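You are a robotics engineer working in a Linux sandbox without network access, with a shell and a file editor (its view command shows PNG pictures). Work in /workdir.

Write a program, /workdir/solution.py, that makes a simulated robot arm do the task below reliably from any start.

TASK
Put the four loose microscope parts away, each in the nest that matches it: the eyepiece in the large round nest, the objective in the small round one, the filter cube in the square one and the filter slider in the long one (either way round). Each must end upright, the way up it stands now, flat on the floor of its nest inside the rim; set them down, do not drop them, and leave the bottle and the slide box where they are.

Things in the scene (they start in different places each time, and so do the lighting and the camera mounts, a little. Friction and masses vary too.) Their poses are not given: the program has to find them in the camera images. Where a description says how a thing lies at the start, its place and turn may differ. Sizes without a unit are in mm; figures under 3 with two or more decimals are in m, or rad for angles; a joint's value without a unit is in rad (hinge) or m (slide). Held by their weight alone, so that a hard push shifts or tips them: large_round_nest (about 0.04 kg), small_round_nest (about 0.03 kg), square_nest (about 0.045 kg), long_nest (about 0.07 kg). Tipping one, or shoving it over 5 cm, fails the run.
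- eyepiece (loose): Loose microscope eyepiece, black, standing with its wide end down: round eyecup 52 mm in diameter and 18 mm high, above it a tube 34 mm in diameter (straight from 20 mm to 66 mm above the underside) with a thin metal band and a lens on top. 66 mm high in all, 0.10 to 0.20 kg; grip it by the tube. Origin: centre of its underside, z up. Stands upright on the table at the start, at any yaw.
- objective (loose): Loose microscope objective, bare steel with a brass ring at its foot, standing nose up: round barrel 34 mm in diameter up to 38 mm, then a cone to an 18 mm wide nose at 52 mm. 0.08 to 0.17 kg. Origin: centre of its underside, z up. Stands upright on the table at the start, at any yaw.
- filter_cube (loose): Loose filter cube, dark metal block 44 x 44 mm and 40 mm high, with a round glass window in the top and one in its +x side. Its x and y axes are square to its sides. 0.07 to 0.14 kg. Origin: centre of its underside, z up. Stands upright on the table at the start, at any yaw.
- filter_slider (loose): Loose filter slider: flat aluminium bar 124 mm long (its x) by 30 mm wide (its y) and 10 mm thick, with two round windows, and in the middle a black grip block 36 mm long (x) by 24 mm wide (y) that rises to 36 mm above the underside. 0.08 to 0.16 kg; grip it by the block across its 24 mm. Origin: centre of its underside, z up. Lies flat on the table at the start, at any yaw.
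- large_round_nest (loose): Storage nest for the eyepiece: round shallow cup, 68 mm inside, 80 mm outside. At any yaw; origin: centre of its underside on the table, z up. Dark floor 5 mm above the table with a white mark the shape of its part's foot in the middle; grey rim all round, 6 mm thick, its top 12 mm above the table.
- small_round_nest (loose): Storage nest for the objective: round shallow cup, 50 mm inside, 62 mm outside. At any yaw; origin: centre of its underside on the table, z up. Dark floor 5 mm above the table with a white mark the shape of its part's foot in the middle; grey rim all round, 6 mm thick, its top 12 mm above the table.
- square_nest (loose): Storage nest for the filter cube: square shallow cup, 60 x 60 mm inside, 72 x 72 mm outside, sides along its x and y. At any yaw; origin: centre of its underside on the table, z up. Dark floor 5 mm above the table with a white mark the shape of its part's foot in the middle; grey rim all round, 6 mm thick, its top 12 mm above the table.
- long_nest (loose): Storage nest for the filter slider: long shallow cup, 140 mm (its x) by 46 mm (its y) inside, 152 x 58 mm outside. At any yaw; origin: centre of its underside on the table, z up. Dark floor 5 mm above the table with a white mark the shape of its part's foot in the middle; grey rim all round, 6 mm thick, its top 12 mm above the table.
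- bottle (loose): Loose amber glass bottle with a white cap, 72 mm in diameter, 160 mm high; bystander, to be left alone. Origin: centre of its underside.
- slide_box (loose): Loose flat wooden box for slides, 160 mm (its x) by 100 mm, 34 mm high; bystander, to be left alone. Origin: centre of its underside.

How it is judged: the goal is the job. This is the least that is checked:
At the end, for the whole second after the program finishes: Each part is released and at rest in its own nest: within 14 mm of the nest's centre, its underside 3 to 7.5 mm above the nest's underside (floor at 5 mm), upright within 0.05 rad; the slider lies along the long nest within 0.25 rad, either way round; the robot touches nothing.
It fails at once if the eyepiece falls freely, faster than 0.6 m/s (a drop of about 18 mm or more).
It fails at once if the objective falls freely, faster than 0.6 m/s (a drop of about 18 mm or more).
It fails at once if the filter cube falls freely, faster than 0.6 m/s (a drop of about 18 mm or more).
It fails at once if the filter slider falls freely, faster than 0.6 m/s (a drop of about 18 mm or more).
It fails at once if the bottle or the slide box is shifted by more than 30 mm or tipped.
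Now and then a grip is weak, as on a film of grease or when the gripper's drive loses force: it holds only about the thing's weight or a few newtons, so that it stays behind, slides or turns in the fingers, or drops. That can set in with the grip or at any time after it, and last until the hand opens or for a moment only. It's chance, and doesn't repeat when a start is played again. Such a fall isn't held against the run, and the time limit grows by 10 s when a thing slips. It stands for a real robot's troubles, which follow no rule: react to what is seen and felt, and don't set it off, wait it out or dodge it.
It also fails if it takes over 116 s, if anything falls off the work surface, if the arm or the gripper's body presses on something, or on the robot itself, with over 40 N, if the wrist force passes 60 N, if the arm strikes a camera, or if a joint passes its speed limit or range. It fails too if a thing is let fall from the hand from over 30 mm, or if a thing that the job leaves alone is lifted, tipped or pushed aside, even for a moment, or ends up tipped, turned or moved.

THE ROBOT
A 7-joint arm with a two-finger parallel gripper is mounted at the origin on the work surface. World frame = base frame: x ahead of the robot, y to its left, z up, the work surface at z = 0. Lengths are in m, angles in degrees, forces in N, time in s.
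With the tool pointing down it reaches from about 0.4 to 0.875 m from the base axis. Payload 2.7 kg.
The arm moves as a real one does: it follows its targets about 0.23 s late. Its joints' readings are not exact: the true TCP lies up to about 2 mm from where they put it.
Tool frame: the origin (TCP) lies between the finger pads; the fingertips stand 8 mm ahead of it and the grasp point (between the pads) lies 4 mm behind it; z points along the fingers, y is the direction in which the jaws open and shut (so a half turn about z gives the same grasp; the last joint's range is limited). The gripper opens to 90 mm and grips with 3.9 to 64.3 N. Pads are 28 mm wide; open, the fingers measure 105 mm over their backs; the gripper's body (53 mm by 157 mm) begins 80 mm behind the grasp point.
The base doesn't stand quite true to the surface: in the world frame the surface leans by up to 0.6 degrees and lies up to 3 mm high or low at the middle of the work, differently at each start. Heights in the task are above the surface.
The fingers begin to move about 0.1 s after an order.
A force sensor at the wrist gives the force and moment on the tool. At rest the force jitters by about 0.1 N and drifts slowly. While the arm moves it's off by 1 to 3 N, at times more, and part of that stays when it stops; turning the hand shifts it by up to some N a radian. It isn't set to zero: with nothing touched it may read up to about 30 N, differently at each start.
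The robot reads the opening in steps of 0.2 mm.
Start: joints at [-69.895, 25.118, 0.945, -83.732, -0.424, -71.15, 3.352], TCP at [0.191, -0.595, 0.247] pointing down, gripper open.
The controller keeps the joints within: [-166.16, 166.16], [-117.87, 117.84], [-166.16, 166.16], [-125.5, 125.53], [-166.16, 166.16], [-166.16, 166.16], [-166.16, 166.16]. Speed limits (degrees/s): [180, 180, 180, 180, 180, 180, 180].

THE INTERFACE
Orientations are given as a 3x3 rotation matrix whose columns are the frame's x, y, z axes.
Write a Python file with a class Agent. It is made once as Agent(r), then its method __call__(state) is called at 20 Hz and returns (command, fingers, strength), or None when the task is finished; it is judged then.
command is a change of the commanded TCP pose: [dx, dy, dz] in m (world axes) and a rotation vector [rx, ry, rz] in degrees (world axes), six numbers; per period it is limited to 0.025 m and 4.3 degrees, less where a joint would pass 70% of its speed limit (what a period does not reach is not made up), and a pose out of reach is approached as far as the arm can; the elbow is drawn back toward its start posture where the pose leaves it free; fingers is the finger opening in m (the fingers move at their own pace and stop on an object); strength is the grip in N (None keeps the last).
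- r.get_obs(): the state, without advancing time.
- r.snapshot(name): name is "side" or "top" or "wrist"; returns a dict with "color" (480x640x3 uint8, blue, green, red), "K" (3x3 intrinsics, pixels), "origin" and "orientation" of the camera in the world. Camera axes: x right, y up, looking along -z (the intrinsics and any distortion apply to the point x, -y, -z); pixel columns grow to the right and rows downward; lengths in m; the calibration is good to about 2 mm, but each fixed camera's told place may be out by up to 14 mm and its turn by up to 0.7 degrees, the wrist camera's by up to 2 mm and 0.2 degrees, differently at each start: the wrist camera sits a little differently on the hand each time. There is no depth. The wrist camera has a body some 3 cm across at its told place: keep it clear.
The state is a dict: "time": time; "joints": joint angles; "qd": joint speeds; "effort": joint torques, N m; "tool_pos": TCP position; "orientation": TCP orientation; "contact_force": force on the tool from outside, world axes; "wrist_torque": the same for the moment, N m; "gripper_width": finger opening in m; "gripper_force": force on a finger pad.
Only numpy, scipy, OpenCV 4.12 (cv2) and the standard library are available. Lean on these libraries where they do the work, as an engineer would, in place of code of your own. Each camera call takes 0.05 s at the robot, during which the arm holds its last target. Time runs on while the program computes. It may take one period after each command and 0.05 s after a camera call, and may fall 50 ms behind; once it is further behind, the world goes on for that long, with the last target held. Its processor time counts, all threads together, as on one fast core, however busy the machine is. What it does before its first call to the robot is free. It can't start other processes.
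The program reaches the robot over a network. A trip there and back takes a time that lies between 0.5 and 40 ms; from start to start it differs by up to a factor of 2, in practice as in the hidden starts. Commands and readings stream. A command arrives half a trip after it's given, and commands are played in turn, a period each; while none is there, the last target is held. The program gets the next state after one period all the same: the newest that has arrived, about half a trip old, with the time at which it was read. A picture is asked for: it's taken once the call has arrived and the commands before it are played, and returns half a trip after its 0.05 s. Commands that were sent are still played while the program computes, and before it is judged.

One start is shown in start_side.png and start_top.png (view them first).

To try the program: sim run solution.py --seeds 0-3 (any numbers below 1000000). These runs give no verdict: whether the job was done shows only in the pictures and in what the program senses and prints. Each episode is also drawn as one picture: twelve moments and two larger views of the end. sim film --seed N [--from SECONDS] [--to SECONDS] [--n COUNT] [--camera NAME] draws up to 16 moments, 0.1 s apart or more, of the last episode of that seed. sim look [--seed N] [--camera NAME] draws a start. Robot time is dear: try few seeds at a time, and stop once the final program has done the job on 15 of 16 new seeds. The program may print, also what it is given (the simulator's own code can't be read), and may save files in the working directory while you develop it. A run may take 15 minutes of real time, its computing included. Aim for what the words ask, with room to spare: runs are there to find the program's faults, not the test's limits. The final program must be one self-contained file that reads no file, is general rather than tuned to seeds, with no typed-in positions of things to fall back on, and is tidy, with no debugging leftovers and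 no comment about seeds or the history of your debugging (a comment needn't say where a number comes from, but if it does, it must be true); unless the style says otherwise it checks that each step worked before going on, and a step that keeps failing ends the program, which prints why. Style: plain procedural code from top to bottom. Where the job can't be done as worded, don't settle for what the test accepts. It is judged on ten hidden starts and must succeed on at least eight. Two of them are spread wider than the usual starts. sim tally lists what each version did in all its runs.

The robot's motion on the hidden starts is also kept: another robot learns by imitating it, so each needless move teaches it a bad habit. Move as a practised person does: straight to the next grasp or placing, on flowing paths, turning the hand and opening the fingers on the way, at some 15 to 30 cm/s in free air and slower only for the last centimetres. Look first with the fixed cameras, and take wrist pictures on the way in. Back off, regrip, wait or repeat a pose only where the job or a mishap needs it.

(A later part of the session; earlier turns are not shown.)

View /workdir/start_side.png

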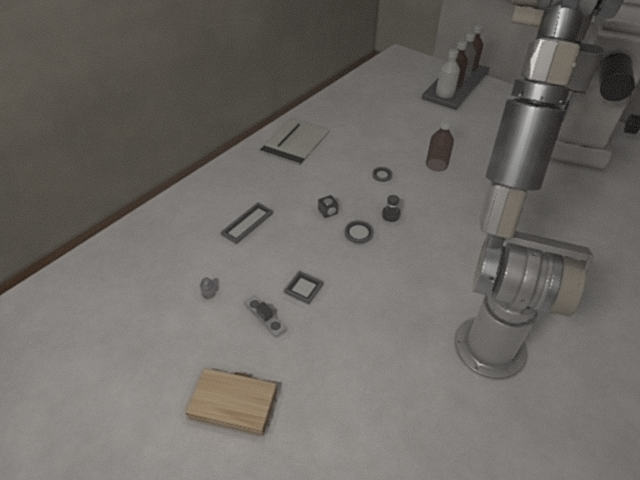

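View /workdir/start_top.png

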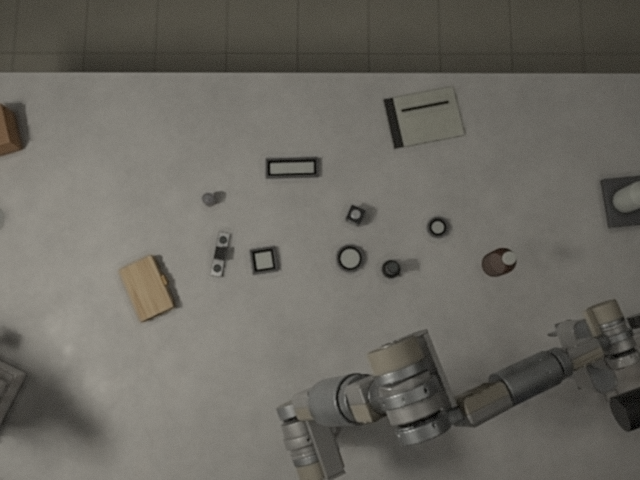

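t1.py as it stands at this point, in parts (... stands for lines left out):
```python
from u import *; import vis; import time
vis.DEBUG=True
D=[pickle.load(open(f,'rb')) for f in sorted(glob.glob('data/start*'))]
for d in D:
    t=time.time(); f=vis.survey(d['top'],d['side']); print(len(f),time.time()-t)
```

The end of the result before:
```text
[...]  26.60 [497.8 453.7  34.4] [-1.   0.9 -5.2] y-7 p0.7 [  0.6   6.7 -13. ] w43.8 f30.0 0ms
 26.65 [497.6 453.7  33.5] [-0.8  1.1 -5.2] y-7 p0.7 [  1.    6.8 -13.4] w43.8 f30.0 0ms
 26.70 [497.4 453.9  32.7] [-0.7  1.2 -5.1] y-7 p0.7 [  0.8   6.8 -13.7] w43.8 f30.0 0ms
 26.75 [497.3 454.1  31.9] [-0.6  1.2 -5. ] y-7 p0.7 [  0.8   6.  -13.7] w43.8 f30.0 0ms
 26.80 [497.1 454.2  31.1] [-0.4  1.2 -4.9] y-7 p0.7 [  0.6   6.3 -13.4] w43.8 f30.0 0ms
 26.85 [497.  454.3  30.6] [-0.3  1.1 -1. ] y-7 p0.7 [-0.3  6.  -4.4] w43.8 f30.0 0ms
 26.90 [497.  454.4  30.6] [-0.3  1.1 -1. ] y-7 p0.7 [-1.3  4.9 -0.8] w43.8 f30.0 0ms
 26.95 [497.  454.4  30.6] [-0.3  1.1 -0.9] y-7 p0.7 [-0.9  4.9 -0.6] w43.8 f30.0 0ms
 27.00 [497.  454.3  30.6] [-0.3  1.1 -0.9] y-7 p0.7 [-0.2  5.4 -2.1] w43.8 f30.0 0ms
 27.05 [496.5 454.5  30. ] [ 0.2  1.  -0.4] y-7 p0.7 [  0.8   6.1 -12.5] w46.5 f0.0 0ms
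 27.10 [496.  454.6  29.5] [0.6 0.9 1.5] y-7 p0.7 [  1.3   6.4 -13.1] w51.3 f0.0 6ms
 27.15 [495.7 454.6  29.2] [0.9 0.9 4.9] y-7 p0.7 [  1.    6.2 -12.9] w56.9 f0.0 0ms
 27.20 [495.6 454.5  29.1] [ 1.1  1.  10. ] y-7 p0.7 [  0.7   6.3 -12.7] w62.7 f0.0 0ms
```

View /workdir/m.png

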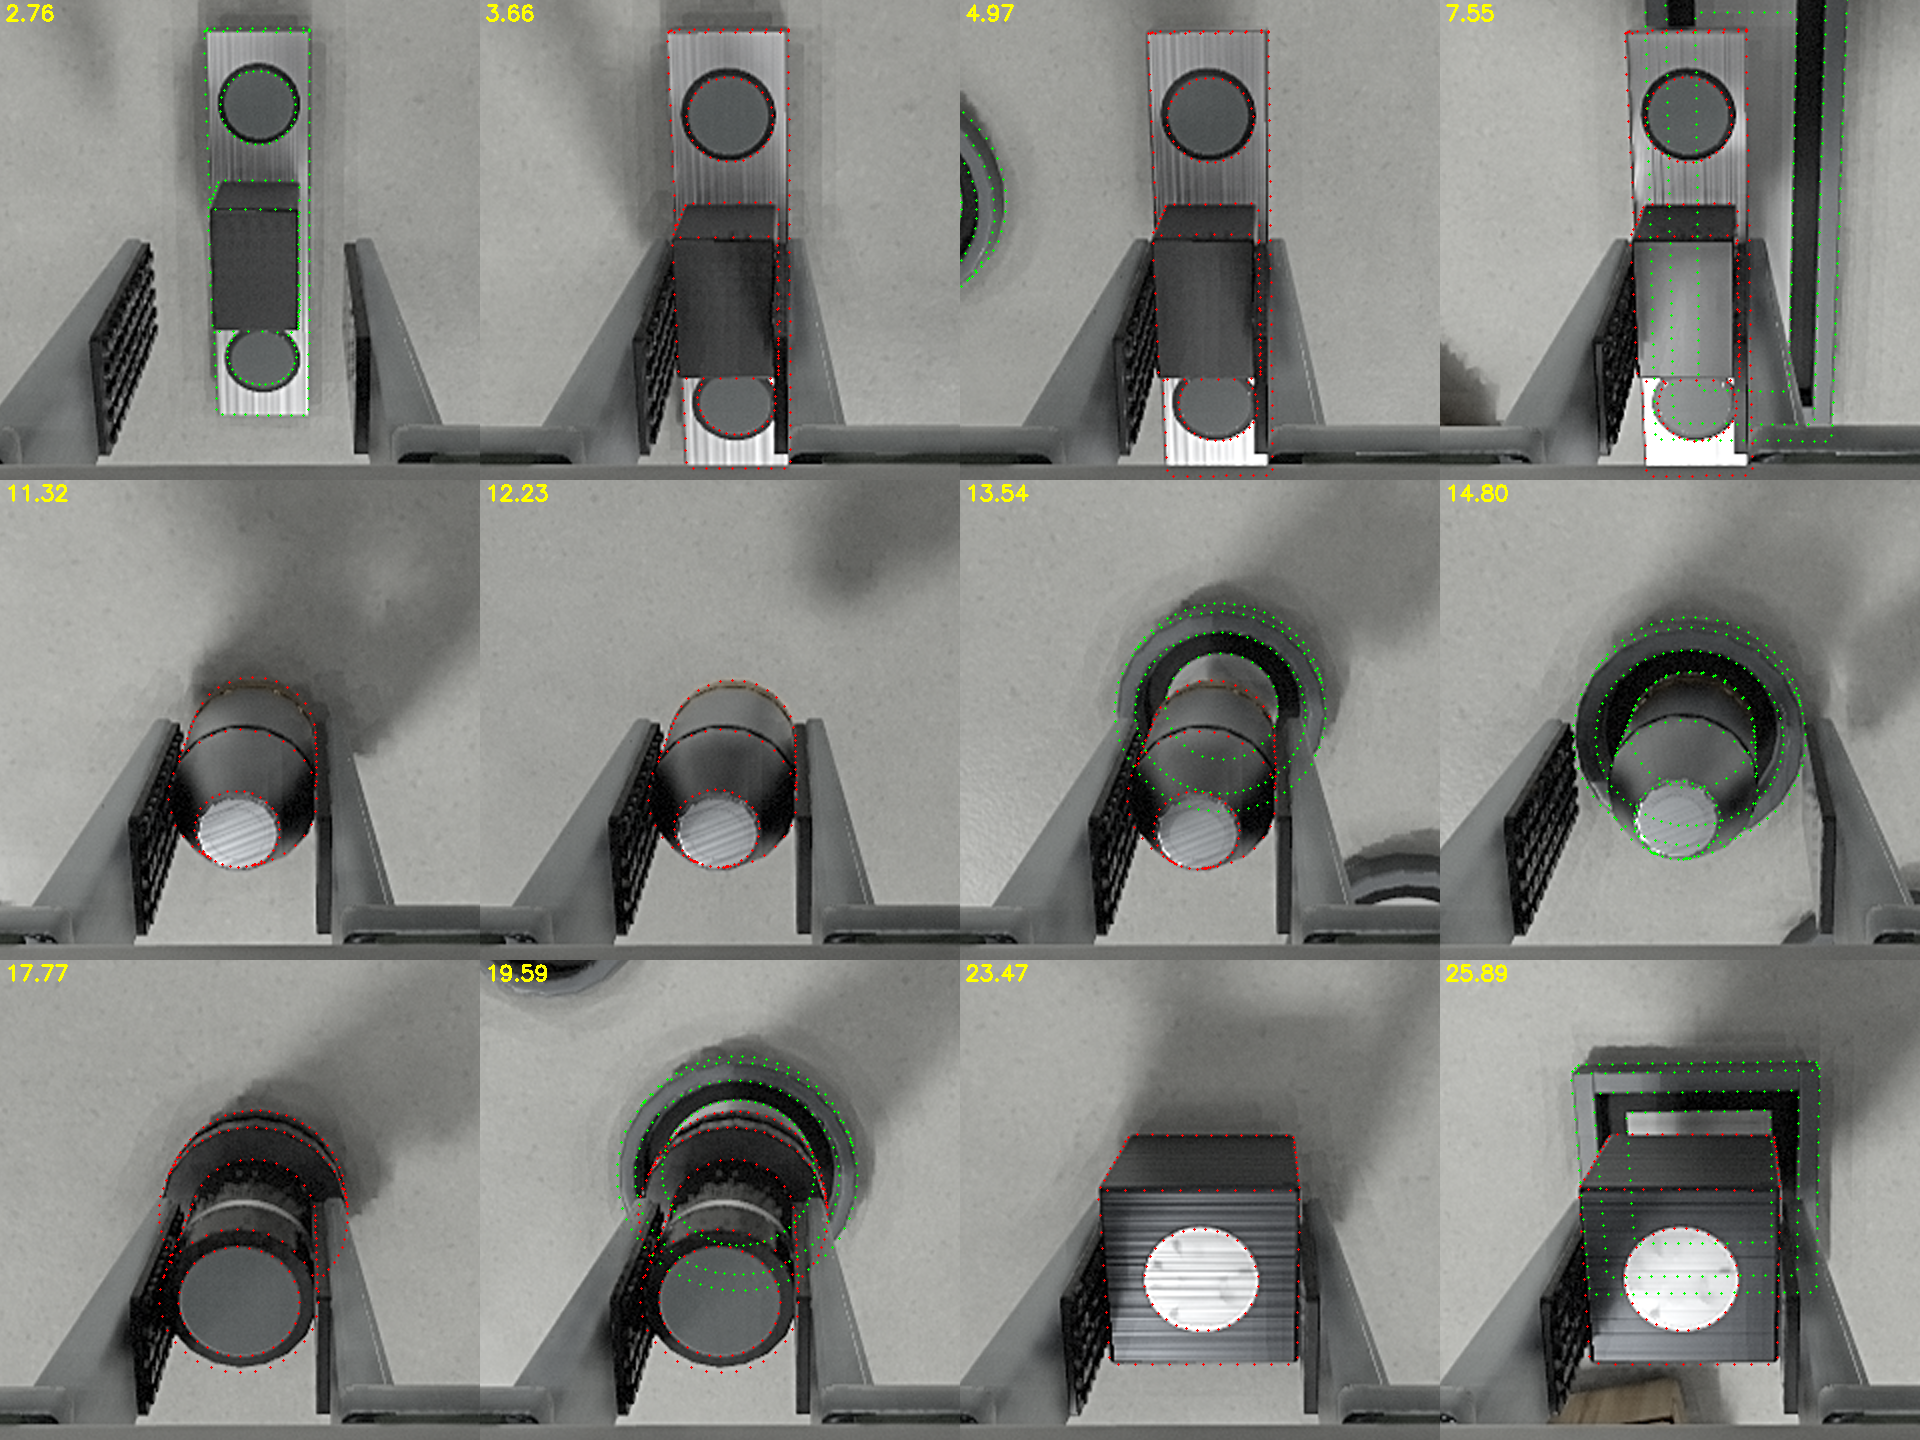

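```bash
cd /workdir; cat > tune.py <<'E'
from u import *; import vis; from vis import *
from scipy.optimize import minimize
S=[]
for f in runs():
    L=load(f); P={t:b for k,t,a,b in L if k=='pic' and a=='wrist'}; ST={t:a for k,t,a,b in L if k=='st'}
    st=ST[min(ST)]; w=P[min(P)]
    mount={'K':w['K'],'origin':(w['origin']-st['tool_pos'])@st['orientation'],'orientation':st['orientation'].T@w['orientation']}
    held={t for k,t,a,b in L if k=='log' and a=='held'}
    for k,t,a,b in L:
        if k=='log' and hasattr(b,'quality') and b.quality>.7 and t in ST and b.share>.6 and (a=='held' or t not in held):
            H=np.zeros((480,640),np.uint8); cover(H,mount,hand_pieces(ST[t]['gripper_width']),np.zeros(3),np.eye(3))
            R=b.rot; y=yaw_of(R); R=turn_z(y)@(np.diag([1.,-1,-1]) if a=='held' else np.eye(3))
            S.append((SimpleNamespace(name=b.name,pos=b.pos,rot=R,cov=np.diag([.0014,.0014,.003,.005,.005,.02])**2),mount if a=='held' else P[t],edge_field(P[t]),H))
M={'filter slider':(lambda d,x,z,h:[solid(rectangle(124,30),0,10,1),solid(disc(d,x),z,z,1),solid(disc(d,-x),z,z,1),solid(rectangle(36,24),10,h,1)],[24,41,10.5,36]),
'eyepiece':(lambda c,ch,d,h,l:[solid(disc(c),0,ch,1),solid(disc(d),18,h,1),solid(disc(l),66,66,1)],[51.5,17,33.5,65,27]),
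'objective':(lambda d,h,n,H:[solid(disc(d),0,h,1),solid(disc(d),h,H,1,disc(n))],[33.5,38,18,52]),
'filter cube':(lambda d,z,h:[solid(rectangle(44,44),0,h,1),solid(disc(d),z,z,1)],[26,40.3,40])}
for n,(fn,x0) in M.items():
    s=[a for a in S if a[0].name==n]; s=s[::max(1,len(s)//14)]
    def cost(x):
        SHAPES[n]=fn(*x); v=[]
        for th,p,F,H in s:
            r=fit(th,p,F,H); pts,d,_=visible_edges(n,r.pos,r.rot,p,H); px,no=edge_pixels(p,pts,d,r.pos,r.rot)
            v.append(np.mean(np.sum(cv2.remap(F,px[:,None].astype(np.float32),None,cv2.INTER_LINEAR)[:,0]*doubled(no),1)))
        return -np.mean(v)
    x=np.array(x0,float); c=cost(x); c0=c
    for st in (1,1,.5,.5,.25):
        for i in range(len(x)):
            for sg in(-1,1):
                y=x.copy(); y[i]+=sg*st; cy=cost(y)
                if cy<c: x,c=y,cy
    print(n,len(s),x,c0,c)
E
time python3 tune.py
```

```text
filter slider 19 [24.   41.75 10.25 35.25] -0.7045755438262474 -0.7338390097760429
eyepiece 16 [51.   17.5  33.75 64.25 26.25] -0.6031138889005629 -0.6319431595517933
objective 15 [34.5  35.25 17.   51.25] -0.531621609123603 -0.5944563274654374
filter cube 15 [26.   40.55 39.5 ] -0.7669540289285135 -0.7721258351813529

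real	0m7.897s
user	0m8.220s
sys	0m0.204s
```

```bash
cd /workdir; cat > solution.py <<'E'
"""Puts four microscope parts away in their nests.

The fixed cameras say roughly where everything is. On the way to each part and nest, the edges of its
shape are fitted to wrist pictures and the path is corrected in flight. The same fit watches the part
in the hand and checks it in its nest. A part is lowered until the wrist feels the floor. One that slips
out, or does not end up seated, is looked for and taken again.
"""
from itertools import permutations
from types import SimpleNamespace

import cv2
import numpy as np
from scipy.interpolate import interp1d
from scipy.ndimage import gaussian_filter1d
from scipy.spatial.transform import Rotation

cv2.setNumThreads(1)

# Lengths are in m, angles in rad, times in s and forces in N, unless noted.
# width: across the jaws; height: of the TCP above the part's underside when gripped.
PARTS = {
    "eyepiece": SimpleNamespace(nest="large round nest", width=0.034, height=0.038),
    "objective": SimpleNamespace(nest="small round nest", width=0.034, height=0.022),
    "filter cube": SimpleNamespace(nest="square nest", width=0.044, height=0.022),
    "filter slider": SimpleNamespace(nest="long nest", width=0.024, height=0.024),
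}
NESTS = {spec.nest: name for name, spec in PARTS.items()}
BYSTANDERS = ("bottle", "slide box")
NEST_FLOOR = 0.005
RIM_ABOVE_FLOOR = 0.007

PERIOD = 0.05
SPEED = 0.26
ACCELERATION = 0.7
FINAL_BRAKING = 0.25
TURN_LENGTH = 0.22  # path length that a radian of turning counts for
MAX_TWIST = np.radians(130)  # of the hand's heading from straight away from the base
MIN_REACH, MAX_REACH = 0.43, 0.82
CARRY_HEIGHT = 0.05
FINGER_ROOM = 0.024
GRIP_FORCE = 25.0
FEELING_SPEED = 0.015
TOUCH_FORCE = 3.0
BUMP_FORCE = 15.0
MAX_TRIES = 5

PICTURE_INTERVAL = 0.3
MIN_IN_VIEW = 0.3  # share of a thing's edges that must be in view for a fit
MIN_QUALITY = 0.6  # share of the edges in view that a fit must find
# Standard deviations of a pose: x, y, z and turns about them.
PICTURE_SPREAD = [0.0008, 0.0008, 0.0004, 0, 0, 0.003]
GRIPPED_SPREAD = [0.002, 0.002, 0.0005, 0.007, 0.01, 0.03]
SLIPPED_SPREAD = [0.0016, 0.0003, 0.005, 0, 0.12, 0.01]
RELEASED_SPREAD = [0.002, 0.002, 0.002, 0.04, 0.04, 0.03]
LOST_SPREAD = [0.015, 0.015, 0.004, 0.06, 0.06, 1.0]


class GiveUp(Exception):
    """A step keeps failing."""


# ---------------------------------------------------------------- shapes
def disc(diameter, x=0.0):
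    angles = np.linspace(0, 2 * np.pi, 32, endpoint=False)
    return np.c_[x + diameter / 2 * np.cos(angles), diameter / 2 * np.sin(angles)]


def rectangle(length, width):
    return np.array([[1, 1], [-1, 1], [-1, -1], [1, -1]]) * [length / 2, width / 2]


def solid(outline, z0, z1, shade, top_outline=None):
    """A convex piece, given in mm. Its shade is its brightness relative to the table."""
    top_outline = outline if top_outline is None else top_outline
    low = np.c_[outline, np.full(len(outline), z0)] / 1000
    high = np.c_[top_outline, np.full(len(outline), z1)] / 1000
    return SimpleNamespace(low=low, high=high, corners=np.r_[low, high], flat=z0 == z1, shade=shade)


def nest_shape(outside, inside, mark):
    return [solid(outside, 0, 12, 0.58), solid(inside, 12, 12, 0.2), solid(mark, 5, 5, 1.2)]


# The edges as pictures show them, bevels included. Seen from above, later pieces cover earlier ones.
SHAPES = {
    "long nest": nest_shape(rectangle(152, 58), rectangle(140, 46), rectangle(124, 30)),
    "square nest": nest_shape(rectangle(72, 72), rectangle(60, 60), rectangle(44, 44)),
    "large round nest": nest_shape(disc(80), disc(68), disc(52)),
    "small round nest": nest_shape(disc(62), disc(50), disc(34)),
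    "slide box": [solid(rectangle(160, 100), 0, 34, 1.0)],
    "bottle": [solid(disc(72), 0, 110, 0.42), solid(disc(72), 110, 138, 0.42, disc(32)),
               solid(disc(36), 140, 160, 1.15)],
    "filter slider": [solid(rectangle(124, 30), 0, 10, 0.95), solid(disc(24, 42), 10.3, 10.3, 0.42),
                      solid(disc(24, -42), 10.3, 10.3, 0.42), solid(rectangle(36, 24), 10, 35.5, 0.27)],
    "filter cube": [solid(rectangle(44, 44), 0, 39.5, 0.28), solid(disc(26), 40.5, 40.5, 1.0)],
    "eyepiece": [solid(disc(51.5), 0, 17.5, 0.25), solid(disc(34), 18, 64.5, 0.28), solid(disc(26), 66, 66, 0.48)],
    "objective": [solid(disc(34), 0, 35.5, 0.65), solid(disc(34), 35.5, 51.5, 0.68, disc(17))],
}
# The turn after which a thing looks the same again; the things not listed are round.
SYMMETRY = {"long nest": np.pi, "square nest": np.pi / 2, "slide box": np.pi,
            "filter slider": np.pi, "filter cube": np.pi / 2}


def corners_of(name):
    return [piece.corners for piece in SHAPES[name] if not piece.flat]


def top_of(thing):
    return thing.pos[2] + np.max(np.vstack(corners_of(thing.name)) @ thing.rot[2])


E
python3 - <<'E'
v=open('vis.py').read()
v=v[v.index("def turn_z"):v.index("MIN_IN_VIEW=0.3")]
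v=v.replace('''def project(''','''def nearest_turn(angle, to, period=2 * np.pi):
    return to + (angle - to + period / 2) % period - period / 2


def project(''')
v=v.replace("def fill_hull(image, pixels, value, line=cv2.LINE_8)","def fill_hull(image, pixels, value)").replace("value, line, 4)","value, shift=4)")
v=v.replace("        weight *= EDGE_WEIGHT\n","").replace("0, 0.5) * 2 / (1","0, 0.5) * 0.6 / (1")
a=v.index("def matches("); b=v.index("def find_slide_box")
v=v[:a]+'''def matches(name, view, cache):
    """The best match of a thing in each patch that is large enough for it."""
    size = np.ptp(SHAPES[name][0].low[:, 0]) / CELL
    yaws = np.arange(0, SYMMETRY.get(name, 0.1) - 0.01, min(0.2, 5 / size))
    boxes = [box for box in patches(view) if np.hypot(box[2] - box[0], box[3] - box[1]) > 0.75 * size]
    for box in boxes:
        if (name, box) not in cache:
            cache[name, box] = best_match(name, view, box, yaws)
    return [cache[name, box] for box in boxes]


'''+v[b:]
a=v.index("def survey("); b=v.index("# ---------------------------------------------------------------- wrist camera")
v=v[:a]+'''def survey(top_picture, side_picture, known, ruled_out):
    """Finds the things that are not known yet, the plainest first, taking each out of both views.

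    `known` and the result are {name: (xy, yaw)} in the top camera's reckoning; `ruled_out` lists
    (name, xy) where a thing has proved not to be. The two bright metal parts change their looks with
    the light, so they are sought last and have to show in both views.
    """
    def allowed(name, xy):
        return all(np.linalg.norm(xy - place) > 0.04 for other, place in ruled_out if other == name)

    top, side = table_view(top_picture), table_view(side_picture)
    found, cache = dict(known), {}
    box = "slide box" not in found and find_slide_box(top)
    if box:
        found["slide box"] = box
    for name, (xy, yaw) in found.items():
        erase(name, top, xy, yaw)

    shiny = ("filter slider", "objective")
    while True:
        options = [(score, xy, yaw, name) for name in SHAPES if name not in (*found, *shiny, "slide box")
                   for score, xy, yaw in matches(name, top, cache) if score > 0.5 and allowed(name, xy)]
        if not options:
            break
        _, xy, yaw, name = max(options, key=lambda option: option[0])
        found[name] = xy, yaw
        erase(name, top, xy, yaw)

    in_side = {name: best_match(name, side, box_around(xy, 0.05), [yaw]) for name, (xy, yaw) in found.items()}
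    shifts = {name: xy - found[name][0] for name, (score, xy, _) in in_side.items() if score > 0.55}
    shift = np.median(list(shifts.values()), axis=0) if shifts else np.zeros(2)
    for name, (xy, yaw) in found.items():
        erase(name, side, xy + shifts.get(name, shift), yaw)

    for name in [name for name in shiny if name not in found]:
        places = [(xy, yaw) for _, xy, yaw in matches(name, top, {})]
        places += [(xy - shift, yaw) for _, xy, yaw in matches(name, side, {})]
        options = []
        for xy, yaw in places:
            side_score, side_xy, _ = best_match(name, side, box_around(xy + shift, 0.02), [yaw])
            top_score, top_xy, _ = best_match(name, top, box_around(side_xy - shift, 0.012), [yaw])
            score = (side_score + top_score) / 2
            if any(np.linalg.norm(top_xy - other) < 0.07 for other, _ in found.values()):
                score *= 0.75  # more likely that thing's shadow
            if score > 0.4 and allowed(name, top_xy) and 0.36 < np.linalg.norm(top_xy) < 0.88:
                options.append((score, top_xy, side_xy, yaw))
        if options:
            _, top_xy, side_xy, yaw = max(options, key=lambda option: option[0])
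            found[name] = (top_xy + side_xy - shift) / 2, yaw
            erase(name, top, top_xy, yaw)
            erase(name, side, side_xy, yaw)
    return {name: place for name, place in found.items() if name not in known}


'''+v[b:]
open('solution.py','a').write(v+"\n\n")
E
cat >> solution.py <<'E'
# ---------------------------------------------------------------- what is known of the scene
def new_thing(name, pos, rot, spreads, coarse=None):
    """A pose estimate that the wrist camera has yet to confirm; `coarse` is the top camera's xy for it."""
    return SimpleNamespace(name=name, pos=pos, rot=rot, cov=np.diag(spreads) ** 2, sightings=0, coarse=coarse)


def loosened(thing, spreads, shift=0):
    cov = thing.cov + np.diag(spreads) ** 2
    return SimpleNamespace(name=thing.name, pos=thing.pos + shift, rot=thing.rot, cov=cov)


def adopt(thing, found):
    thing.pos, thing.rot, thing.cov = found.pos, found.rot, found.cov
    thing.sightings += 1


def top_camera_error(robot, xy):
    """What to add to the top camera's reckoning near xy, going by the things the wrist camera has seen."""
    if not robot.corrections:
        return np.zeros(3)
    known = np.array(list(robot.corrections.values()))
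    return np.average(known[:, 2:], axis=0, weights=1 / (0.02 + np.sum((known[:, :2] - xy) ** 2, 1)))


def look_with_fixed_cameras(robot):
    """Adds the things that are not known yet."""
    known = {name: (thing.pos[:2] - top_camera_error(robot, thing.pos[:2])[:2], yaw_of(thing.rot))
             for name, thing in robot.things.items()}
    found = survey(robot.io.snapshot("top"), robot.io.snapshot("side"), known, robot.ruled_out)
    for name, (xy, yaw) in found.items():
        if not robot.held or name != robot.held.name:
            pos = np.r_[xy, 0] + top_camera_error(robot, xy)
            robot.things[name] = new_thing(name, pos, turn_z(yaw), [0.013, 0.013, 0.005, 0.007, 0.007, 0.07], xy)


def follow_held_part(robot, field, hidden):
    """Updates the held part's pose in the tool frame, allowing for a slip only if that fits clearly better."""
    found = fit(robot.held, robot.mount, field, hidden)
    if found and found.quality < 0.72:
        slips = [fit(loosened(robot.held, SLIPPED_SPREAD, [0, 0, slide]), robot.mount, field, hidden)
                 for slide in (0.002, 0.01, 0.018)]
        found = max([found] + [slip for slip in slips if slip and slip.quality > found.quality + 0.1],
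                    key=lambda option: option.quality)
    if found and found.quality > MIN_QUALITY:
        adopt(robot.held, found)


def take_wrist_picture(robot):
    """A picture, its edges, and the mask of what the hand and the part in it hide."""
    picture = robot.io.snapshot("wrist")
    field = edge_field(picture)
    hidden = np.zeros(field.shape[:2], np.uint8)
    cover(hidden, robot.mount, hand_pieces(robot.state["gripper_width"]), np.zeros(3), np.eye(3))
    if robot.held:
        follow_held_part(robot, field, hidden)
        cover(hidden, robot.mount, corners_of(robot.held.name), robot.held.pos, robot.held.rot)
    return picture, field, hidden


def with_parts_hidden(robot, picture, hidden, but):
    mask = hidden.copy()
    for name in PARTS:
        if name != but and name in robot.things and robot.things[name].sightings:
            cover(mask, picture, corners_of(name), robot.things[name].pos, robot.things[name].rot)
    return mask


def in_view(camera, thing):
    u, v = project(camera, thing.pos)
    return 20 < u < 620 and 20 < v < 370


def newcomers(robot, camera):
    """The things in view that are still known mainly from the fixed cameras."""
    return [name for name, thing in robot.things.items()
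            if thing.sightings < 2 and thing.coarse is not None and name not in BYSTANDERS and in_view(camera, thing)]


def look_with_wrist(robot, wanted):
    """Refines the held part's pose, the wanted things', and those of up to two newcomers."""
    picture, field, hidden = take_wrist_picture(robot)
    for name in wanted + [name for name in newcomers(robot, picture) if name not in wanted][:2]:
        thing = robot.things[name]
        mask = with_parts_hidden(robot, picture, hidden, name) if name in NESTS else hidden
        found = fit(loosened(thing, PICTURE_SPREAD), picture, field, mask)
        if not found or found.quality < MIN_QUALITY:
            continue
        if thing.sightings or found.share > 0.6 or found.quality > 0.8:
            adopt(thing, found)
            if thing.coarse is not None:
                robot.corrections[name] = np.r_[thing.coarse, thing.pos - [*thing.coarse, 0]]
    for thing in robot.things.values():
        if robot.corrections and thing.coarse is not None and not thing.sightings:
            thing.pos = np.r_[thing.coarse, 0] + top_camera_error(robot, thing.coarse)
            thing.cov[0, 0] = thing.cov[1, 1] = 0.008 ** 2


def search_picture(robot, name):
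    """Seeks a thing, at any heading, all around where it was thought to be. Returns whether it is there."""
    thing = robot.things[name]
    picture, field, hidden = take_wrist_picture(robot)
    mask = with_parts_hidden(robot, picture, hidden, name)
    height = top_camera_error(robot, thing.pos[:2])[2] + 0.002
    offsets = sorted(0.06 * (np.indices((5, 5)).reshape(2, -1).T - 2), key=np.linalg.norm)
    best = None
    for offset in offsets:
        guess = new_thing(name, np.r_[thing.pos[:2] + offset, height], np.eye(3), LOST_SPREAD)
        found = fit(guess, picture, field, mask)
        if found and found.share > 0.6 and (not best or found.quality > best.quality):
            best = found
        if best and best.quality > 0.8:
            break
    if not best or best.quality < MIN_QUALITY:
        return False
    adopt(thing, best)
    thing.coarse = None
    return True


def seated(robot, name):
    """Whether the wrist camera has seen a part upright with its whole foot inside its nest's rim."""
    part, nest = robot.things.get(name), robot.things.get(PARTS[name].nest)
    if not part or not nest or not part.sightings:
        return False
    foot = (SHAPES[name][0].low @ part.rot.T + part.pos - nest.pos) @ nest.rot
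    inside = SHAPES[nest.name][1].low[0, :2]
    overhang = abs(foot[:, :2]) - inside if name in SYMMETRY else np.linalg.norm(foot[:, :2], axis=1) - inside[0]
    return overhang.max() < 0.0005 and part.rot[2, 2] > np.cos(0.08)


# ---------------------------------------------------------------- planning
# A hand pose is [x, y, z, yaw, pitch]: the TCP's place, the heading of the tool's x axis with the
# fingers pointing down, and a turn about the jaw axis.
def tool_rotation(pose):
    return turn_z(pose[3]) @ Rotation.from_rotvec([0, pose[4], 0]).as_matrix() @ np.diag([1.0, -1, -1])


def measured_pose(robot):
    rot = robot.state["orientation"]
    yaw = nearest_turn(np.arctan2(rot[0, 1], -rot[1, 1]), robot.target[3])
    return np.r_[robot.state["tool_pos"], yaw, -np.arcsin(rot[2, 0])]


def azimuth(pos):
    return np.arctan2(pos[1], pos[0])


def grasp_pose(part, yaw):
    if part.name in SYMMETRY:
        yaw = nearest_turn(yaw_of(part.rot), yaw, SYMMETRY[part.name])
    return np.r_[part.pos + part.rot[:, 2] * PARTS[part.name].height, yaw, 0]


def placing_pose(held, nest, yaw):
    """The hand pose that stands the held part on the middle of the nest's floor."""
    lean = np.arctan2(held.rot[0, 2], -held.rot[2, 2])
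    pose = np.array([0, 0, 0, yaw, np.clip(lean, -0.03, 0.03) - lean])
    if nest.name in SYMMETRY:
        pose[3] += nearest_turn(yaw_of(nest.rot) - yaw_of(tool_rotation(pose) @ held.rot), 0, SYMMETRY[nest.name])
    pose[:3] = nest.pos + [0, 0, NEST_FLOOR] - tool_rotation(pose) @ held.pos
    return pose


def hand_discs(opening, held=None):
    """The hand, and last the part in it, seen from above: rows of x, y, radius, underside above the TCP."""
    discs = [(0, y, 0.033, 0.068) for y in (-0.055, 0, 0.055)]
    discs += [(0.04, 0, 0.035, 0.12), (0.083, -0.016, 0.025, 0.15)]
    for side in (-1, 1):
        discs += [(x, side * (opening / 2 + 0.003), 0.007, -0.008) for x in (-0.007, 0.007)]
        discs += [(0, side * (opening / 2 + 0.008), 0.016, 0.02)]
    if held and held.name == "filter slider":
        discs += [(x, 0, 0.02, -held.pos[2]) for x in (-0.05, 0.05, -0.025, 0.025, 0)]
    elif held:
        discs += [(0, 0, np.linalg.norm(SHAPES[held.name][0].low[0]), -held.pos[2])]
    return np.array(discs)


def gaps(poses, discs, thing):
    """Level distance from each disc, at each pose, to a thing's footprint."""
    cos, sin = np.cos(poses[:, 3:4]), np.sin(poses[:, 3:4])
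    centres = np.stack([poses[:, :1] + cos * discs[:, 0] - sin * discs[:, 1],
                        poses[:, 1:2] + sin * discs[:, 0] + cos * discs[:, 1]], -1)
    local = (centres - thing.pos[:2]) @ turn_z(yaw_of(thing.rot))[:2, :2]
    half = SHAPES[thing.name][0].low[0, :2]
    if thing.name not in SYMMETRY:
        return np.linalg.norm(local, axis=2) - half[0] - discs[:, 2]
    return np.linalg.norm(np.maximum(abs(local) - half, 0), axis=2) - discs[:, 2]


def safety_margin(thing):
    return (0.024 if thing.name == "bottle" else 0.012) + np.sqrt(thing.cov[0, 0])


def heading_options(robot, thing, spec):
    """The hand's headings that suit a part or nest, and a cost for twisting the wrist and for crowding."""
    period = SYMMETRY.get(thing.name, 0.15)
    yaws = nearest_turn(yaw_of(thing.rot), azimuth(thing.pos), period) + period * np.arange(-16, 17)
    yaws = yaws[abs(yaws - azimuth(thing.pos)) < MAX_TWIST]
    poses = np.c_[np.tile(thing.pos + [0, 0, spec.height], (len(yaws), 1)), yaws]
    discs = hand_discs(spec.width + FINGER_ROOM)
    cost = 0.25 * (yaws - azimuth(thing.pos)) ** 2
    for other in robot.things.values():
        if other is not thing and NESTS.get(thing.name) != other.name:
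            low = poses[:, 2:3] + discs[:, 3] < top_of(other) + 0.006
            cost += 150 * (np.maximum(safety_margin(other) - gaps(poses, discs, other), 0) * low).max(1)
    return yaws, cost


def choose_headings(robot, part, nest):
    """Headings for taking and for placing that leave room, need little turning and face the camera ahead."""
    takes, take_cost = heading_options(robot, part, PARTS[part.name])
    puts, put_cost = heading_options(robot, nest, PARTS[part.name])
    take_cost += 0.4 * abs(takes - robot.target[3])
    if not nest.sightings:
        put_cost += 0.8 * np.maximum(0.3 - np.cos(puts - azimuth(nest.pos - part.pos)), 0)
    cost = take_cost[:, None] + put_cost + 0.4 * abs(puts - takes[:, None])
    take, put = np.unravel_index(cost.argmin(), cost.shape)
    return takes[take], puts[put]


def plan_route(robot, goal, rise, drop, opening):
    """The corners of a route that goes straight up by `rise`, across, and straight down by `drop`.

    The stretch across clears whatever it passes. It is straight, or bowed where that saves climbing,
    stays within reach or keeps a carried part over bare table.
    """
    start = robot.target
    discs = hand_discs(opening, robot.held)
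    share = np.linspace(0, 1, 41)
    bulge = 4 * share * (1 - share)
    chord = goal[:2] - start[:2]
    length = np.linalg.norm(chord)
    best = (np.inf, None)
    for bow in (0, -0.06, 0.06, -0.12, 0.12, -0.2, 0.2, -0.3, 0.3):
        route = start + share[:, None] * (goal - start)
        route[:, :2] += np.outer(bulge, [-chord[1], chord[0]]) * bow
        floor = route[:, 2] + rise + (drop - rise) * share + (0 if robot.held else 0.08 * min(length, 0.5) * bulge)
        overflown = 0
        for thing in robot.things.values():
            gap = gaps(route, discs, thing)
            needed = top_of(thing) + (0.03 if thing.name == "bottle" else 0.022) - discs[:, 3]
            floor = np.maximum(floor, np.where(gap < safety_margin(thing), needed, 0).max(1))
            overflown += np.mean(gap[:, -1] < 0.005) * length if robot.held else 0
        outline = np.r_[np.c_[share, floor], [[0, -1], [1, -1]]].astype(np.float32)
        ridge = np.sort([i for i in cv2.convexHull(outline, returnPoints=False).ravel() if i < len(share)])
        route[:, 2] = np.interp(share, share[ridge], floor[ridge])
        reach = np.linalg.norm(route[8:-8, :2], axis=1)
        out_of_reach = max(MIN_REACH - reach.min(), reach.max() - MAX_REACH, 0)
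        route = np.vstack([start, route, goal])
        cost = np.linalg.norm(np.diff(route[:, :3], axis=0), axis=1).sum() + 10 * out_of_reach + overflown
        if cost < best[0]:
            best = (cost, route)
    return best[1]


def time_route(route, rounding, end_speed):
    """Rounds the route's corners and times it. Returns times, poses and the distance left at each."""
    scale = np.array([1, 1, 1, TURN_LENGTH, TURN_LENGTH])
    along = np.r_[0, np.cumsum(np.linalg.norm(np.diff(route * scale, axis=0), axis=1) + 1e-9)]
    poses = interp1d(along, route, axis=0)(np.linspace(0, along[-1], int(1000 * along[-1]) + 3))
    pad = int(4000 * rounding) + 1
    padded = np.pad(poses, ((pad, pad), (0, 0)), mode="reflect", reflect_type="odd")
    poses = gaussian_filter1d(padded, 1000 * rounding, axis=0)[pad:-pad]
    steps = np.linalg.norm(np.diff(poses * scale, axis=0), axis=1) + 1e-9
    along = np.r_[0, np.cumsum(steps)]
    left = along[-1] - along
    bend = np.linalg.norm(np.gradient(np.gradient(poses * scale, along, axis=0), along, axis=0), axis=1)
    squared = np.minimum(ACCELERATION / (bend + 1e-6), SPEED ** 2)
    squared = np.minimum(squared, end_speed ** 2 + 2 * FINAL_BRAKING * left)
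    squared[0] = 0.01 ** 2
    squared = np.minimum.accumulate(squared - 2 * ACCELERATION * along) + 2 * ACCELERATION * along
    squared = np.minimum.accumulate((squared - 2 * ACCELERATION * left)[::-1])[::-1] + 2 * ACCELERATION * left
    speed = np.sqrt(np.maximum(squared, 1e-6))
    return np.r_[0, np.cumsum(2 * steps / (speed[1:] + speed[:-1]))], poses, left


# ---------------------------------------------------------------- moving
# From here on, functions that move the robot are generators: each `yield` is one period's command.
def command(robot, pose):
    """Steps the commanded pose towards `pose`, as far as one period allows."""
    step = pose - robot.target
    step = step / max(1, np.linalg.norm(step[:3]) / 0.023, np.linalg.norm(step[3:]) / np.radians(4.2))
    turn = Rotation.from_matrix(tool_rotation(robot.target + step) @ tool_rotation(robot.target).T)
    robot.target = robot.target + step
    yield np.r_[step[:3], turn.as_rotvec(degrees=True)], robot.fingers, GRIP_FORCE


def wait(robot, seconds):
    for _ in range(round(seconds / PERIOD)):
        yield from command(robot, robot.target)


def steered(robot, goal):
    """The commanded pose, nudged so that the hand's level place and heading close in on the goal's."""
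    return robot.target + [0.12, 0.12, 0, 0.12, 0] * (goal - measured_pose(robot))


def part_is_gone(robot):
    """Whether the fingers have closed on nothing. Until they begin to, notes where the part would land."""
    if not robot.held:
        return False
    if robot.state["gripper_width"] > PARTS[robot.held.name].width - 0.003:
        robot.landing = (robot.state["tool_pos"] + robot.target[:3] / 4) / 1.25
    return robot.state["gripper_width"] < 0.012


def worth_a_picture(robot, goal_thing):
    pos, rot = robot.state["tool_pos"], robot.state["orientation"]
    camera = {"K": robot.mount["K"], "origin": pos + rot @ robot.mount["origin"],
              "orientation": rot @ robot.mount["orientation"]}
    unchecked = any(robot.things[name].sightings < 2 and in_view(camera, robot.things[name])
                    for name in robot.just_placed)
    return bool(robot.held or unchecked or newcomers(robot, camera) or (goal_thing and in_view(camera, goal_thing)))


def travel(robot, aim, drop=0.0, goal_thing=None, opening=None, end_speed=0.01):
    """Flows to the pose that aim() gives, following it as wrist pictures on the way refine it.

    The hand first rises clear of what it was at, and sets its fingers to `opening` then. It ends straight
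    down by `drop`, but not before the wrist camera has confirmed `goal_thing`. Returns whether it got there.
    """
    planned = aim()
    rise = max(robot.clear_height - robot.target[2], 0)
    route = plan_route(robot, planned, rise, drop, max(opening or 0, robot.state["gripper_width"]))
    times, poses, left = time_route(route, 0.013 if robot.held else 0.02, end_speed)
    pose_at = interp1d(times, poses, axis=0, bounds_error=False, fill_value=(poses[0], poses[-1]))
    clear_from = np.interp(rise, left[0] - left, times)
    descent_from = np.interp(-drop, -left, times)
    watched = [goal_thing.name] if goal_thing else []
    watched += [name for part in robot.just_placed for name in (part, PARTS[part].nest)]
    largest_step = np.array([0.004, 0.004, 0.002, 0.02, 0.02])
    correction, clock, pace, picture_due = np.zeros(5), 0.0, 1.0, False
    began = pictured = robot.state["time"]
    stamp, calm = began - PERIOD, robot.state["contact_force"]
    while clock < times[-1]:
        now = robot.state["time"]
        elapsed, stamp = min(now - stamp, 2.2 * PERIOD), now
        if part_is_gone(robot) or now - began > times[-1] + 1.5:
            return False
        calm = calm + 0.1 * (robot.state["contact_force"] - calm)
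        if now - began > 0.6 and np.linalg.norm(robot.state["contact_force"] - calm) > BUMP_FORCE:
            yield from command(robot, measured_pose(robot))
            return False
        pending = aim() - planned - correction if clock > min(clear_from, descent_from) else np.zeros(5)
        correction += np.clip(0.35 * pending, -largest_step, largest_step)
        unsure = goal_thing and (not goal_thing.sightings or np.linalg.norm(pending[:2]) > 0.003)
        pace = np.clip(pace + (-0.34 if unsure and clock > descent_from else 0.34), 0, 1)
        clock += pace * elapsed
        if opening and clock > clear_from:
            robot.fingers = opening
        # The arm holds its target while a picture is taken; leading by half of that keeps the motion even.
        picture_due = now - pictured > PICTURE_INTERVAL and worth_a_picture(robot, goal_thing)
        yield from command(robot, pose_at(clock + picture_due * pace * PERIOD / 2) + correction)
        if picture_due:
            pictured = now
            stamp -= PERIOD
            look_with_wrist(robot, watched)
    return True
E
python3 - <<'E'
s=open('solution.py').read()
# picture timing: the hold happens between the two commands around the camera call
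s=s.replace('''    correction, clock, pace, picture_due = np.zeros(5), 0.0, 1.0, False
    began = pictured = robot.state["time"]
    stamp, calm = began - PERIOD, robot.state["contact_force"]
    while clock < times[-1]:
        now = robot.state["time"]
        elapsed, stamp = min(now - stamp, 2.2 * PERIOD), now
''','''    correction, clock, pace, elapsed = np.zeros(5), 0.0, 1.0, PERIOD
    began = pictured = robot.state["time"]
    calm = robot.state["contact_force"]
    while clock < times[-1]:
        now = robot.state["time"]
''').replace('''        if picture_due:
            pictured = now
            stamp -= PERIOD
''','''        elapsed = 2 * PERIOD if picture_due else PERIOD
        if picture_due:
            pictured = now
''')
s+='''

# ---------------------------------------------------------------- the job
def take(robot, part, yaw):
    """Goes to a part and grips it. Returns whether it is in the hand."""
    spec = PARTS[part.name]
    drop = top_of(part) - part.pos[2] - spec.height + 0.045
    arrived = yield from travel(robot, lambda: grasp_pose(part, yaw), drop, part, spec.width + FINGER_ROOM)
    robot.just_placed = []
    robot.clear_height = top_of(part) + 0.035
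    if not arrived:
        return False
    goal, width = grasp_pose(part, yaw), np.inf
    for _ in range(40):
        error = goal - measured_pose(robot)
        if abs(error[2]) < 0.008 and np.linalg.norm(error[:2]) < 0.004:
            robot.fingers = 0.0
        squeezing = robot.state["gripper_force"] > 0.5
        if robot.fingers == 0 and squeezing and width - robot.state["gripper_width"] < 0.001:
            break
        width = robot.state["gripper_width"]
        yield from command(robot, robot.target if squeezing else steered(robot, goal))
    if abs(robot.state["gripper_width"] - spec.width) > 0.004:
        return False
    pos, rot = robot.state["tool_pos"], robot.state["orientation"]
    robot.held = new_thing(part.name, (part.pos - pos) @ rot * [1, 0, 1], rot.T @ part.rot, GRIPPED_SPREAD)
    robot.clear_height = pos[2] + CARRY_HEIGHT
    del robot.things[part.name]
    take_wrist_picture(robot)
    return True


def put(robot, nest, yaw):
    """Carries the held part to its nest and lowers it until it stands. Returns whether it got there."""
    above = RIM_ABOVE_FLOOR + 0.005

    def aim():
        return placing_pose(robot.held, nest, yaw) + [0, 0, above, 0, 0]

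    arrived = yield from travel(robot, aim, CARRY_HEIGHT - above - NEST_FLOOR, nest, end_speed=0.06)
    if not arrived:
        robot.clear_height = aim()[2] + CARRY_HEIGHT
        return False
    goal, forces = placing_pose(robot.held, nest, yaw), []
    for _ in range(60):
        error = measured_pose(robot) - goal
        forces.append(robot.state["contact_force"][2])
        touch = TOUCH_FORCE if error[2] < above else BUMP_FORCE / 2
        if error[2] < -0.005 or (len(forces) > 3 and forces[-1] - np.median(forces[:-1]) > touch):
            break
        if part_is_gone(robot):
            return False
        height = robot.target[2] - goal[2]
        speed = np.clip(8 * (height - 0.002), FEELING_SPEED, 0.06)
        if error[2] > RIM_ABOVE_FLOOR and np.linalg.norm(error[:2]) > 0.0035:
            speed = np.clip(8 * (height - RIM_ABOVE_FLOOR - 0.002), 0, 0.06)
        yield from command(robot, steered(robot, goal) - [0, 0, speed * PERIOD, 0, 0])
    else:
        robot.clear_height = goal[2] + CARRY_HEIGHT
        return False
    robot.target, relieved = robot.target, robot.target.copy()
    relieved[2] = robot.state["tool_pos"][2] - 0.001
    yield from command(robot, relieved)
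    return True


def open_fingers(robot, name):
    robot.fingers = PARTS[name].width + FINGER_ROOM
    for _ in range(20):
        yield from wait(robot, PERIOD)
        if robot.state["gripper_width"] > PARTS[name].width + 0.002:
            return
    raise GiveUp("the fingers do not open")


def let_go(robot):
    held, pos, rot = robot.held, robot.state["tool_pos"], robot.state["orientation"]
    part = new_thing(held.name, pos + rot @ held.pos, turn_z(yaw_of(rot @ held.rot)), RELEASED_SPREAD)
    robot.things[held.name], robot.held = part, None
    robot.just_placed = [part.name]
    robot.clear_height = top_of(part) + 0.035
    yield from open_fingers(robot, part.name)


def note_drop(robot):
    """Notes about where the part that slipped out is, and doubts the things it may have knocked."""
    name, robot.held = robot.held.name, None
    print(f"The {name} slipped out of the fingers.")
    for thing in robot.things.values():
        if thing.name not in BYSTANDERS and np.linalg.norm((thing.pos - robot.landing)[:2]) < 0.1:
            thing.cov, thing.sightings = loosened(thing, [0.006, 0.006, 0, 0, 0, 0.1]).cov, 0
    robot.things[name] = new_thing(name, robot.landing * [1, 1, 0], np.eye(3), LOST_SPREAD)
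    robot.clear_height = robot.target[2] + 0.02


def move_to(robot, pose, opening=None):
    yield from travel(robot, lambda: pose, opening=opening)
    robot.clear_height, robot.just_placed = 0.0, []
    yield from wait(robot, 0.3)


def locate(robot, name):
    """Finds a thing that is not where it was expected: from above that place, or else in the fixed cameras."""
    opening = None if robot.held else 0.07
    for _ in range(3):
        if name not in robot.things:
            look_with_fixed_cameras(robot)
        if name not in robot.things:
            aside = -0.9 if robot.target[1] > 0 else 0.9
            yield from move_to(robot, np.array([0.5 * np.cos(aside), 0.5 * np.sin(aside), 0.22, aside, 0]), opening)
            look_with_fixed_cameras(robot)
        if name in robot.things:
            pos = robot.things[name].pos
            yaw = azimuth(pos) + np.clip(robot.target[3] - azimuth(pos), -2, 2)
            view = np.r_[pos[:2] - 0.02 * np.array([np.cos(yaw), np.sin(yaw)]), 0.13, yaw, 0]
            yield from move_to(robot, view, opening)
            if search_picture(robot, name):
                return
            robot.ruled_out.append((name, pos[:2] - top_camera_error(robot, pos[:2])[:2]))
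            del robot.things[name]
    raise GiveUp(f"the {name} cannot be found standing upright")


def put_away(robot, name):
    """One try at taking a part and standing it in its nest."""
    nest_name = PARTS[name].nest
    for needed in (name, nest_name):
        thing = robot.things.get(needed)
        if not thing or (needed == name and not thing.sightings and thing.coarse is None):
            yield from locate(robot, needed)
    if seated(robot, name):
        return
    part, nest = robot.things[name], robot.things[nest_name]
    take_yaw, put_yaw = choose_headings(robot, part, nest)
    if not (yield from take(robot, part, take_yaw)):
        print(f"The {name} was not gripped.")
        yield from open_fingers(robot, name)
        yield from locate(robot, name)
        return
    for _ in range(3):
        if (yield from put(robot, robot.things[nest_name], put_yaw)):
            yield from let_go(robot)
            return
        if not part_is_gone(robot):
            yield from locate(robot, nest_name)
        if part_is_gone(robot):
            note_drop(robot)
            yield from locate(robot, name)
            return
    raise GiveUp(f"the {name} cannot be lowered into the {nest_name}")


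def next_part(robot, names):
    """The part to begin with so that the tour of those in sight is shortest."""
    def tour_length(order):
        stops = [robot.things[stop].pos[:2] for name in order for stop in (name, PARTS[name].nest)]
        return np.linalg.norm(np.diff([robot.target[:2]] + stops, axis=0), axis=1).sum()

    in_sight = [name for name in names if name in robot.things and PARTS[name].nest in robot.things]
    return min(permutations(in_sight), key=tour_length)[0] if in_sight else names[0]


def job(robot):
    pos, rot = robot.state["tool_pos"], robot.state["orientation"]
    robot.target = np.r_[pos, yaw_of(rot), 0]
    wrist = robot.io.snapshot("wrist")
    robot.mount = {"K": wrist["K"], "origin": (wrist["origin"] - pos) @ rot,
                   "orientation": rot.T @ wrist["orientation"]}
    for _ in range(3):
        if "bottle" not in robot.things:
            look_with_fixed_cameras(robot)
    if "bottle" not in robot.things:
        raise GiveUp("the bottle cannot be found, so it cannot be avoided")

    tries, name = dict.fromkeys(PARTS, 0), None
    while True:
        todo = [part for part in PARTS if part not in robot.just_placed and not seated(robot, part)]
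        if not todo and not robot.just_placed:
            print("All four parts stand in their nests.")
            return
        if not todo:
            clear = np.r_[robot.target[:2], robot.clear_height + 0.01, robot.target[3:]]
            watched = [name, PARTS[name].nest]
            yield from move_to(robot, clear)
            look_with_wrist(robot, watched)
            continue
        if name and any(needed not in robot.things for needed in (*PARTS, *NESTS)):
            look_with_fixed_cameras(robot)
        name = name if name in todo else next_part(robot, todo)
        tries[name] += 1
        if tries[name] > MAX_TRIES:
            raise GiveUp(f"the {name} is not in its nest after {MAX_TRIES} tries")
        yield from put_away(robot, name)


class Agent:
    def __init__(self, r):
        self.robot = SimpleNamespace(
            io=r,
            state=None,
            target=None,  # the commanded hand pose
            fingers=0.09,  # the commanded opening
            mount=None,  # the wrist camera in the tool frame
            things={},  # what stands on the table, by name
            held=None,  # the part in the hand, in the tool frame
            landing=None,  # where the held part would come down
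            just_placed=[],  # the part that is still to be checked in its nest
            clear_height=0.0,  # how high the hand has to rise before it moves across
            corrections={},  # the top camera's xy and its error for each confirmed thing
            ruled_out=[],
        )
        self.commands = job(self.robot)

    def __call__(self, state):
        self.robot.state = state
        try:
            return next(self.commands, None)
        except GiveUp as reason:
            print(f"Giving up: {reason}.")
            return None
'''
s=s.replace("    robot.target, relieved = robot.target, robot.target.copy()\n    relieved[2] = robot.state[\"tool_pos\"][2] - 0.001\n    yield from command(robot, relieved)\n","    yield from command(robot, np.r_[robot.target[:2], robot.state[\"tool_pos\"][2] - 0.001, robot.target[3:]])\n")
open('solution.py','w').write(s)
E
cat >> devtail.py <<'E'
_fit=fit
def fit(th,p,f,h):
    r=_fit(th,p,f,h); LOG('held' if p is _F[1].mount else th.name,r); return r
_lg=let_go
def let_go(robot):
    n=robot.things[PARTS[robot.held.name].nest]
    e=(measured_pose(robot)-placing_pose(robot.held,n,robot.target[3]))*1000
    LOG('touch',e); print(f"{robot.state['time']:.1f} put {robot.held.name} err {e.round(1)} heldz {robot.held.pos[2]*1000:.1f} minF {_MF[0]:.1f}"); _MF[0]=99
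    yield from _lg(robot)
_MF=[99]
_pg=part_is_gone
def part_is_gone(robot):
    if robot.held: _MF[0]=min(_MF[0],robot.state['gripper_force'])
    return _pg(robot)
_loc=locate
def locate(robot,name):
    print(f"{robot.state['time']:.1f} locate {name}"); yield from _loc(robot,name)
_job=job
def job(robot):
    yield from _job(robot)
    for n,s in PARTS.items():
        p,q=robot.things[n],robot.things[s.nest]
        print('  ',n,((p.pos-q.pos)*1000).round(1),round(np.arccos(p.rot[2,2]),3),p.sightings)
E
cat > t3.py <<'E'
from u import *; import solution as S, time
for f in sorted(glob.glob('data/start*')):
    d=pickle.load(open(f,'rb')); t=time.time(); r=S.survey(d['top'],d['side'],{},[]); print(len(r),r['objective'][0],r['filter slider'][0],round(time.time()-t,2))
E
python3 t3.py; cat solution.py devtail.py > dev.py; sim run dev.py --seeds 1-3
```

```text
10 [0.459 0.189] [ 0.3585 -0.3825] 0.64
10 [0.507  0.4185] [ 0.3615 -0.174 ] 0.54
10 [0.507 0.402] [0.4095 0.273 ] 0.54
10 [0.552 0.291] [ 0.6195 -0.0165] 0.62
10 [ 0.6555 -0.1965] [ 0.447  -0.3885] 0.61
10 [ 0.4635 -0.1005] [ 0.702 -0.117] 0.52
10 [ 0.5025 -0.183 ] [ 0.3105 -0.2955] 0.56
10 [0.4305 0.231 ] [0.306  0.3285] 0.57
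seed 1: stopped at 30.24 s: the program stopped with an error, or used up its computing time (30.24 s, 0.58 s of it while the program computed)
  peaks (forces smoothed over 0.04 s; joint_speed as a share of its limit): {'wrist_N': 27.31, 'joint_speed': 0.35}
  printed:
    /workdir/dev.py:202: RuntimeWarning: divide by zero encountered in scalar divide
      contrast = window[row:row + size[0], col:col + size[1]].std() / template.std()
    Traceback (most recent call last):
      File "/workdir/dev.py", line 1022, in __call__
        t=_tm.process_time(); o=_A.__call__(s,st)
                                ~~~~~~~~~~~^^^^^^
      File "/workdir/dev.py", line 1002, in __call__
        return next(self.commands, None)
      File "/workdir/dev.py", line 1044, in job
        yield from _job(robot)
      File "/workdir/dev.py", line 970, in job
        look_with_wrist(robot, watched)
        ~~~~~~~~~~~~~~~^^^^^^^^^^^^^^^^
      File "/workdir/dev.py", line 511, in look_with_wrist
        picture, field, hidden = take_wrist_picture(robot)
                                 ~~~~~~~~~~~~~~~~~~^^^^^^^
      File "/workdir/dev.py", line 480, in take_wrist_picture
        picture = robot.io.snapshot("wrist")
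      File "/workdir/dev.py", line 1014, in snapshot
        p=s.r.snapshot(n); _pk.dump(('pic',_F[1].state['time'],n,p),_F[0]); return p
                           ~~~~~~~~^^^^^^^^^^^^^^^^^^^^^^^^^^^^^^^^^^^^^^^
    OSError: [Errno 27] File too large
    data/run_222824929_8504.pkl
    8.4 put filter cube err [-0.5  0.1 -1.6 -3.2 -0.1] heldz 22.2 minF 25.0
    15.8 put filter slider err [ 0.4 -1.5 -3.1 -0.7 -0.3] heldz 25.2 minF 24.9
    21.4 put eyepiece err [-0.1 -1.1 -0.9 -0.1  0.1] heldz 39.1 minF 25.0
    28.8 put objective err [ 0.  -0.7  1.9  0.7 -0.9] heldz 23.0 minF 25.0
seed 2: ran (29.13 s, 0.68 s of it while the program computed)
  peaks (forces smoothed over 0.04 s; joint_speed as a share of its limit): {'wrist_N': 29.48, 'joint_speed': 0.38}
  printed:
    /workdir/dev.py:202: RuntimeWarning: divide by zero encountered in scalar divide
      contrast = window[row:row + size[0], col:col + size[1]].std() / template.std()
    data/run_222824898_8506.pkl
    6.4 put eyepiece err [ 1.3 -4.1  1.1  0.9 -3.8] heldz 38.8 minF 25.0
    13.8 put filter slider err [-0.3 -0.7 -2.8  0.1 -0.1] heldz 23.7 minF 25.0
    19.8 put filter cube err [-1.7 -1.  -1.6  1.4  2.1] heldz 22.9 minF 24.9
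    26.4 put objective err [-0.1 -0.8  0.1  0.2 -1.3] heldz 23.2 minF 25.0
    All four parts stand in their nests.
       eyepiece [ 1.8 -3.9  6.7] 0.003 6
       objective [ 0.8 -0.8  6.1] 0.016 3
       filter cube [-1.8 -1.5  2.8] 0.007 3
       filter slider [ 0.3 -1.4  5.3] 0.015 9
seed 3: stopped at 28.92 s: the program stopped with an error, or used up its computing time (28.92 s, 0.68 s of it while the program computed)
  peaks (forces smoothed over 0.04 s; joint_speed as a share of its limit): {'wrist_N': 26.48, 'joint_speed': 0.25}
  printed:
    /workdir/dev.py:202: RuntimeWarning: divide by zero encountered in scalar divide
      contrast = window[row:row + size[0], col:col + size[1]].std() / template.std()
    Traceback (most recent call last):
      File "/workdir/dev.py", line 1022, in __call__
        t=_tm.process_time(); o=_A.__call__(s,st)
                                ~~~~~~~~~~~^^^^^^
      File "/workdir/dev.py", line 1002, in __call__
        return next(self.commands, None)
      File "/workdir/dev.py", line 1044, in job
        yield from _job(robot)
      File "/workdir/dev.py", line 978, in job
        yield from put_away(robot, name)
      File "/workdir/dev.py", line 926, in put_away
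        if (yield from put(robot, robot.things[nest_name], put_yaw)):
            ^^^^^^^^^^^^^^^^^^^^^^^^^^^^^^^^^^^^^^^^^^^^^^^^^^^^^^^
      File "/workdir/dev.py", line 827, in put
        arrived = yield from travel(robot, aim, CARRY_HEIGHT - above - NEST_FLOOR, nest, end_speed=0.06)
                  ^^^^^^^^^^^^^^^^^^^^^^^^^^^^^^^^^^^^^^^^^^^^^^^^^^^^^^^^^^^^^^^^^^^^^^^^^^^^^^^^^^^^^^
      File "/workdir/dev.py", line 786, in travel
        look_with_wrist(robot, watched)
        ~~~~~~~~~~~~~~~^^^^^^^^^^^^^^^^
      File "/workdir/dev.py", line 511, in look_with_wrist
        picture, field, hidden = take_wrist_picture(robot)
                                 ~~~~~~~~~~~~~~~~~~^^^^^^^
      File "/workdir/dev.py", line 480, in take_wrist_picture
        picture = robot.io.snapshot("wrist")
      File "/workdir/dev.py", line 1014, in snapshot
        p=s.r.snapshot(n); _pk.dump(('pic',_F[1].state['time'],n,p),_F[0]); return p
                           ~~~~~~~~^^^^^^^^^^^^^^^^^^^^^^^^^^^^^^^^^^^^^^^
    OSError: [Errno 27] File too large
    data/run_222824914_8503.pkl
    8.6 put filter cube err [-3.3 -0.4 -1.9  0.3  3.3] heldz 23.7 minF 24.9
    14.6 put objective err [-0.4 -1.7  1.5 -3.8 -0.2] heldz 22.6 minF 25.0
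    The filter slider slipped out of the fingers.
    17.9 locate filter slider
    25.2 put filter slider err [ 0.3  0.7 -4.2  0.2 -1.8] heldz 25.0 minF 0.0
seed 1 drawn, picture: /workdir/pics/film_14_1.png
seed 2 drawn, picture: /workdir/pics/film_14_2.png
seed 3 drawn, picture: /workdir/pics/film_14_3.png
3 run
/workdir/solution.py:202: RuntimeWarning: divide by zero encountered in scalar divide
  contrast = window[row:row + size[0], col:col + size[1]].std() / template.std()
```

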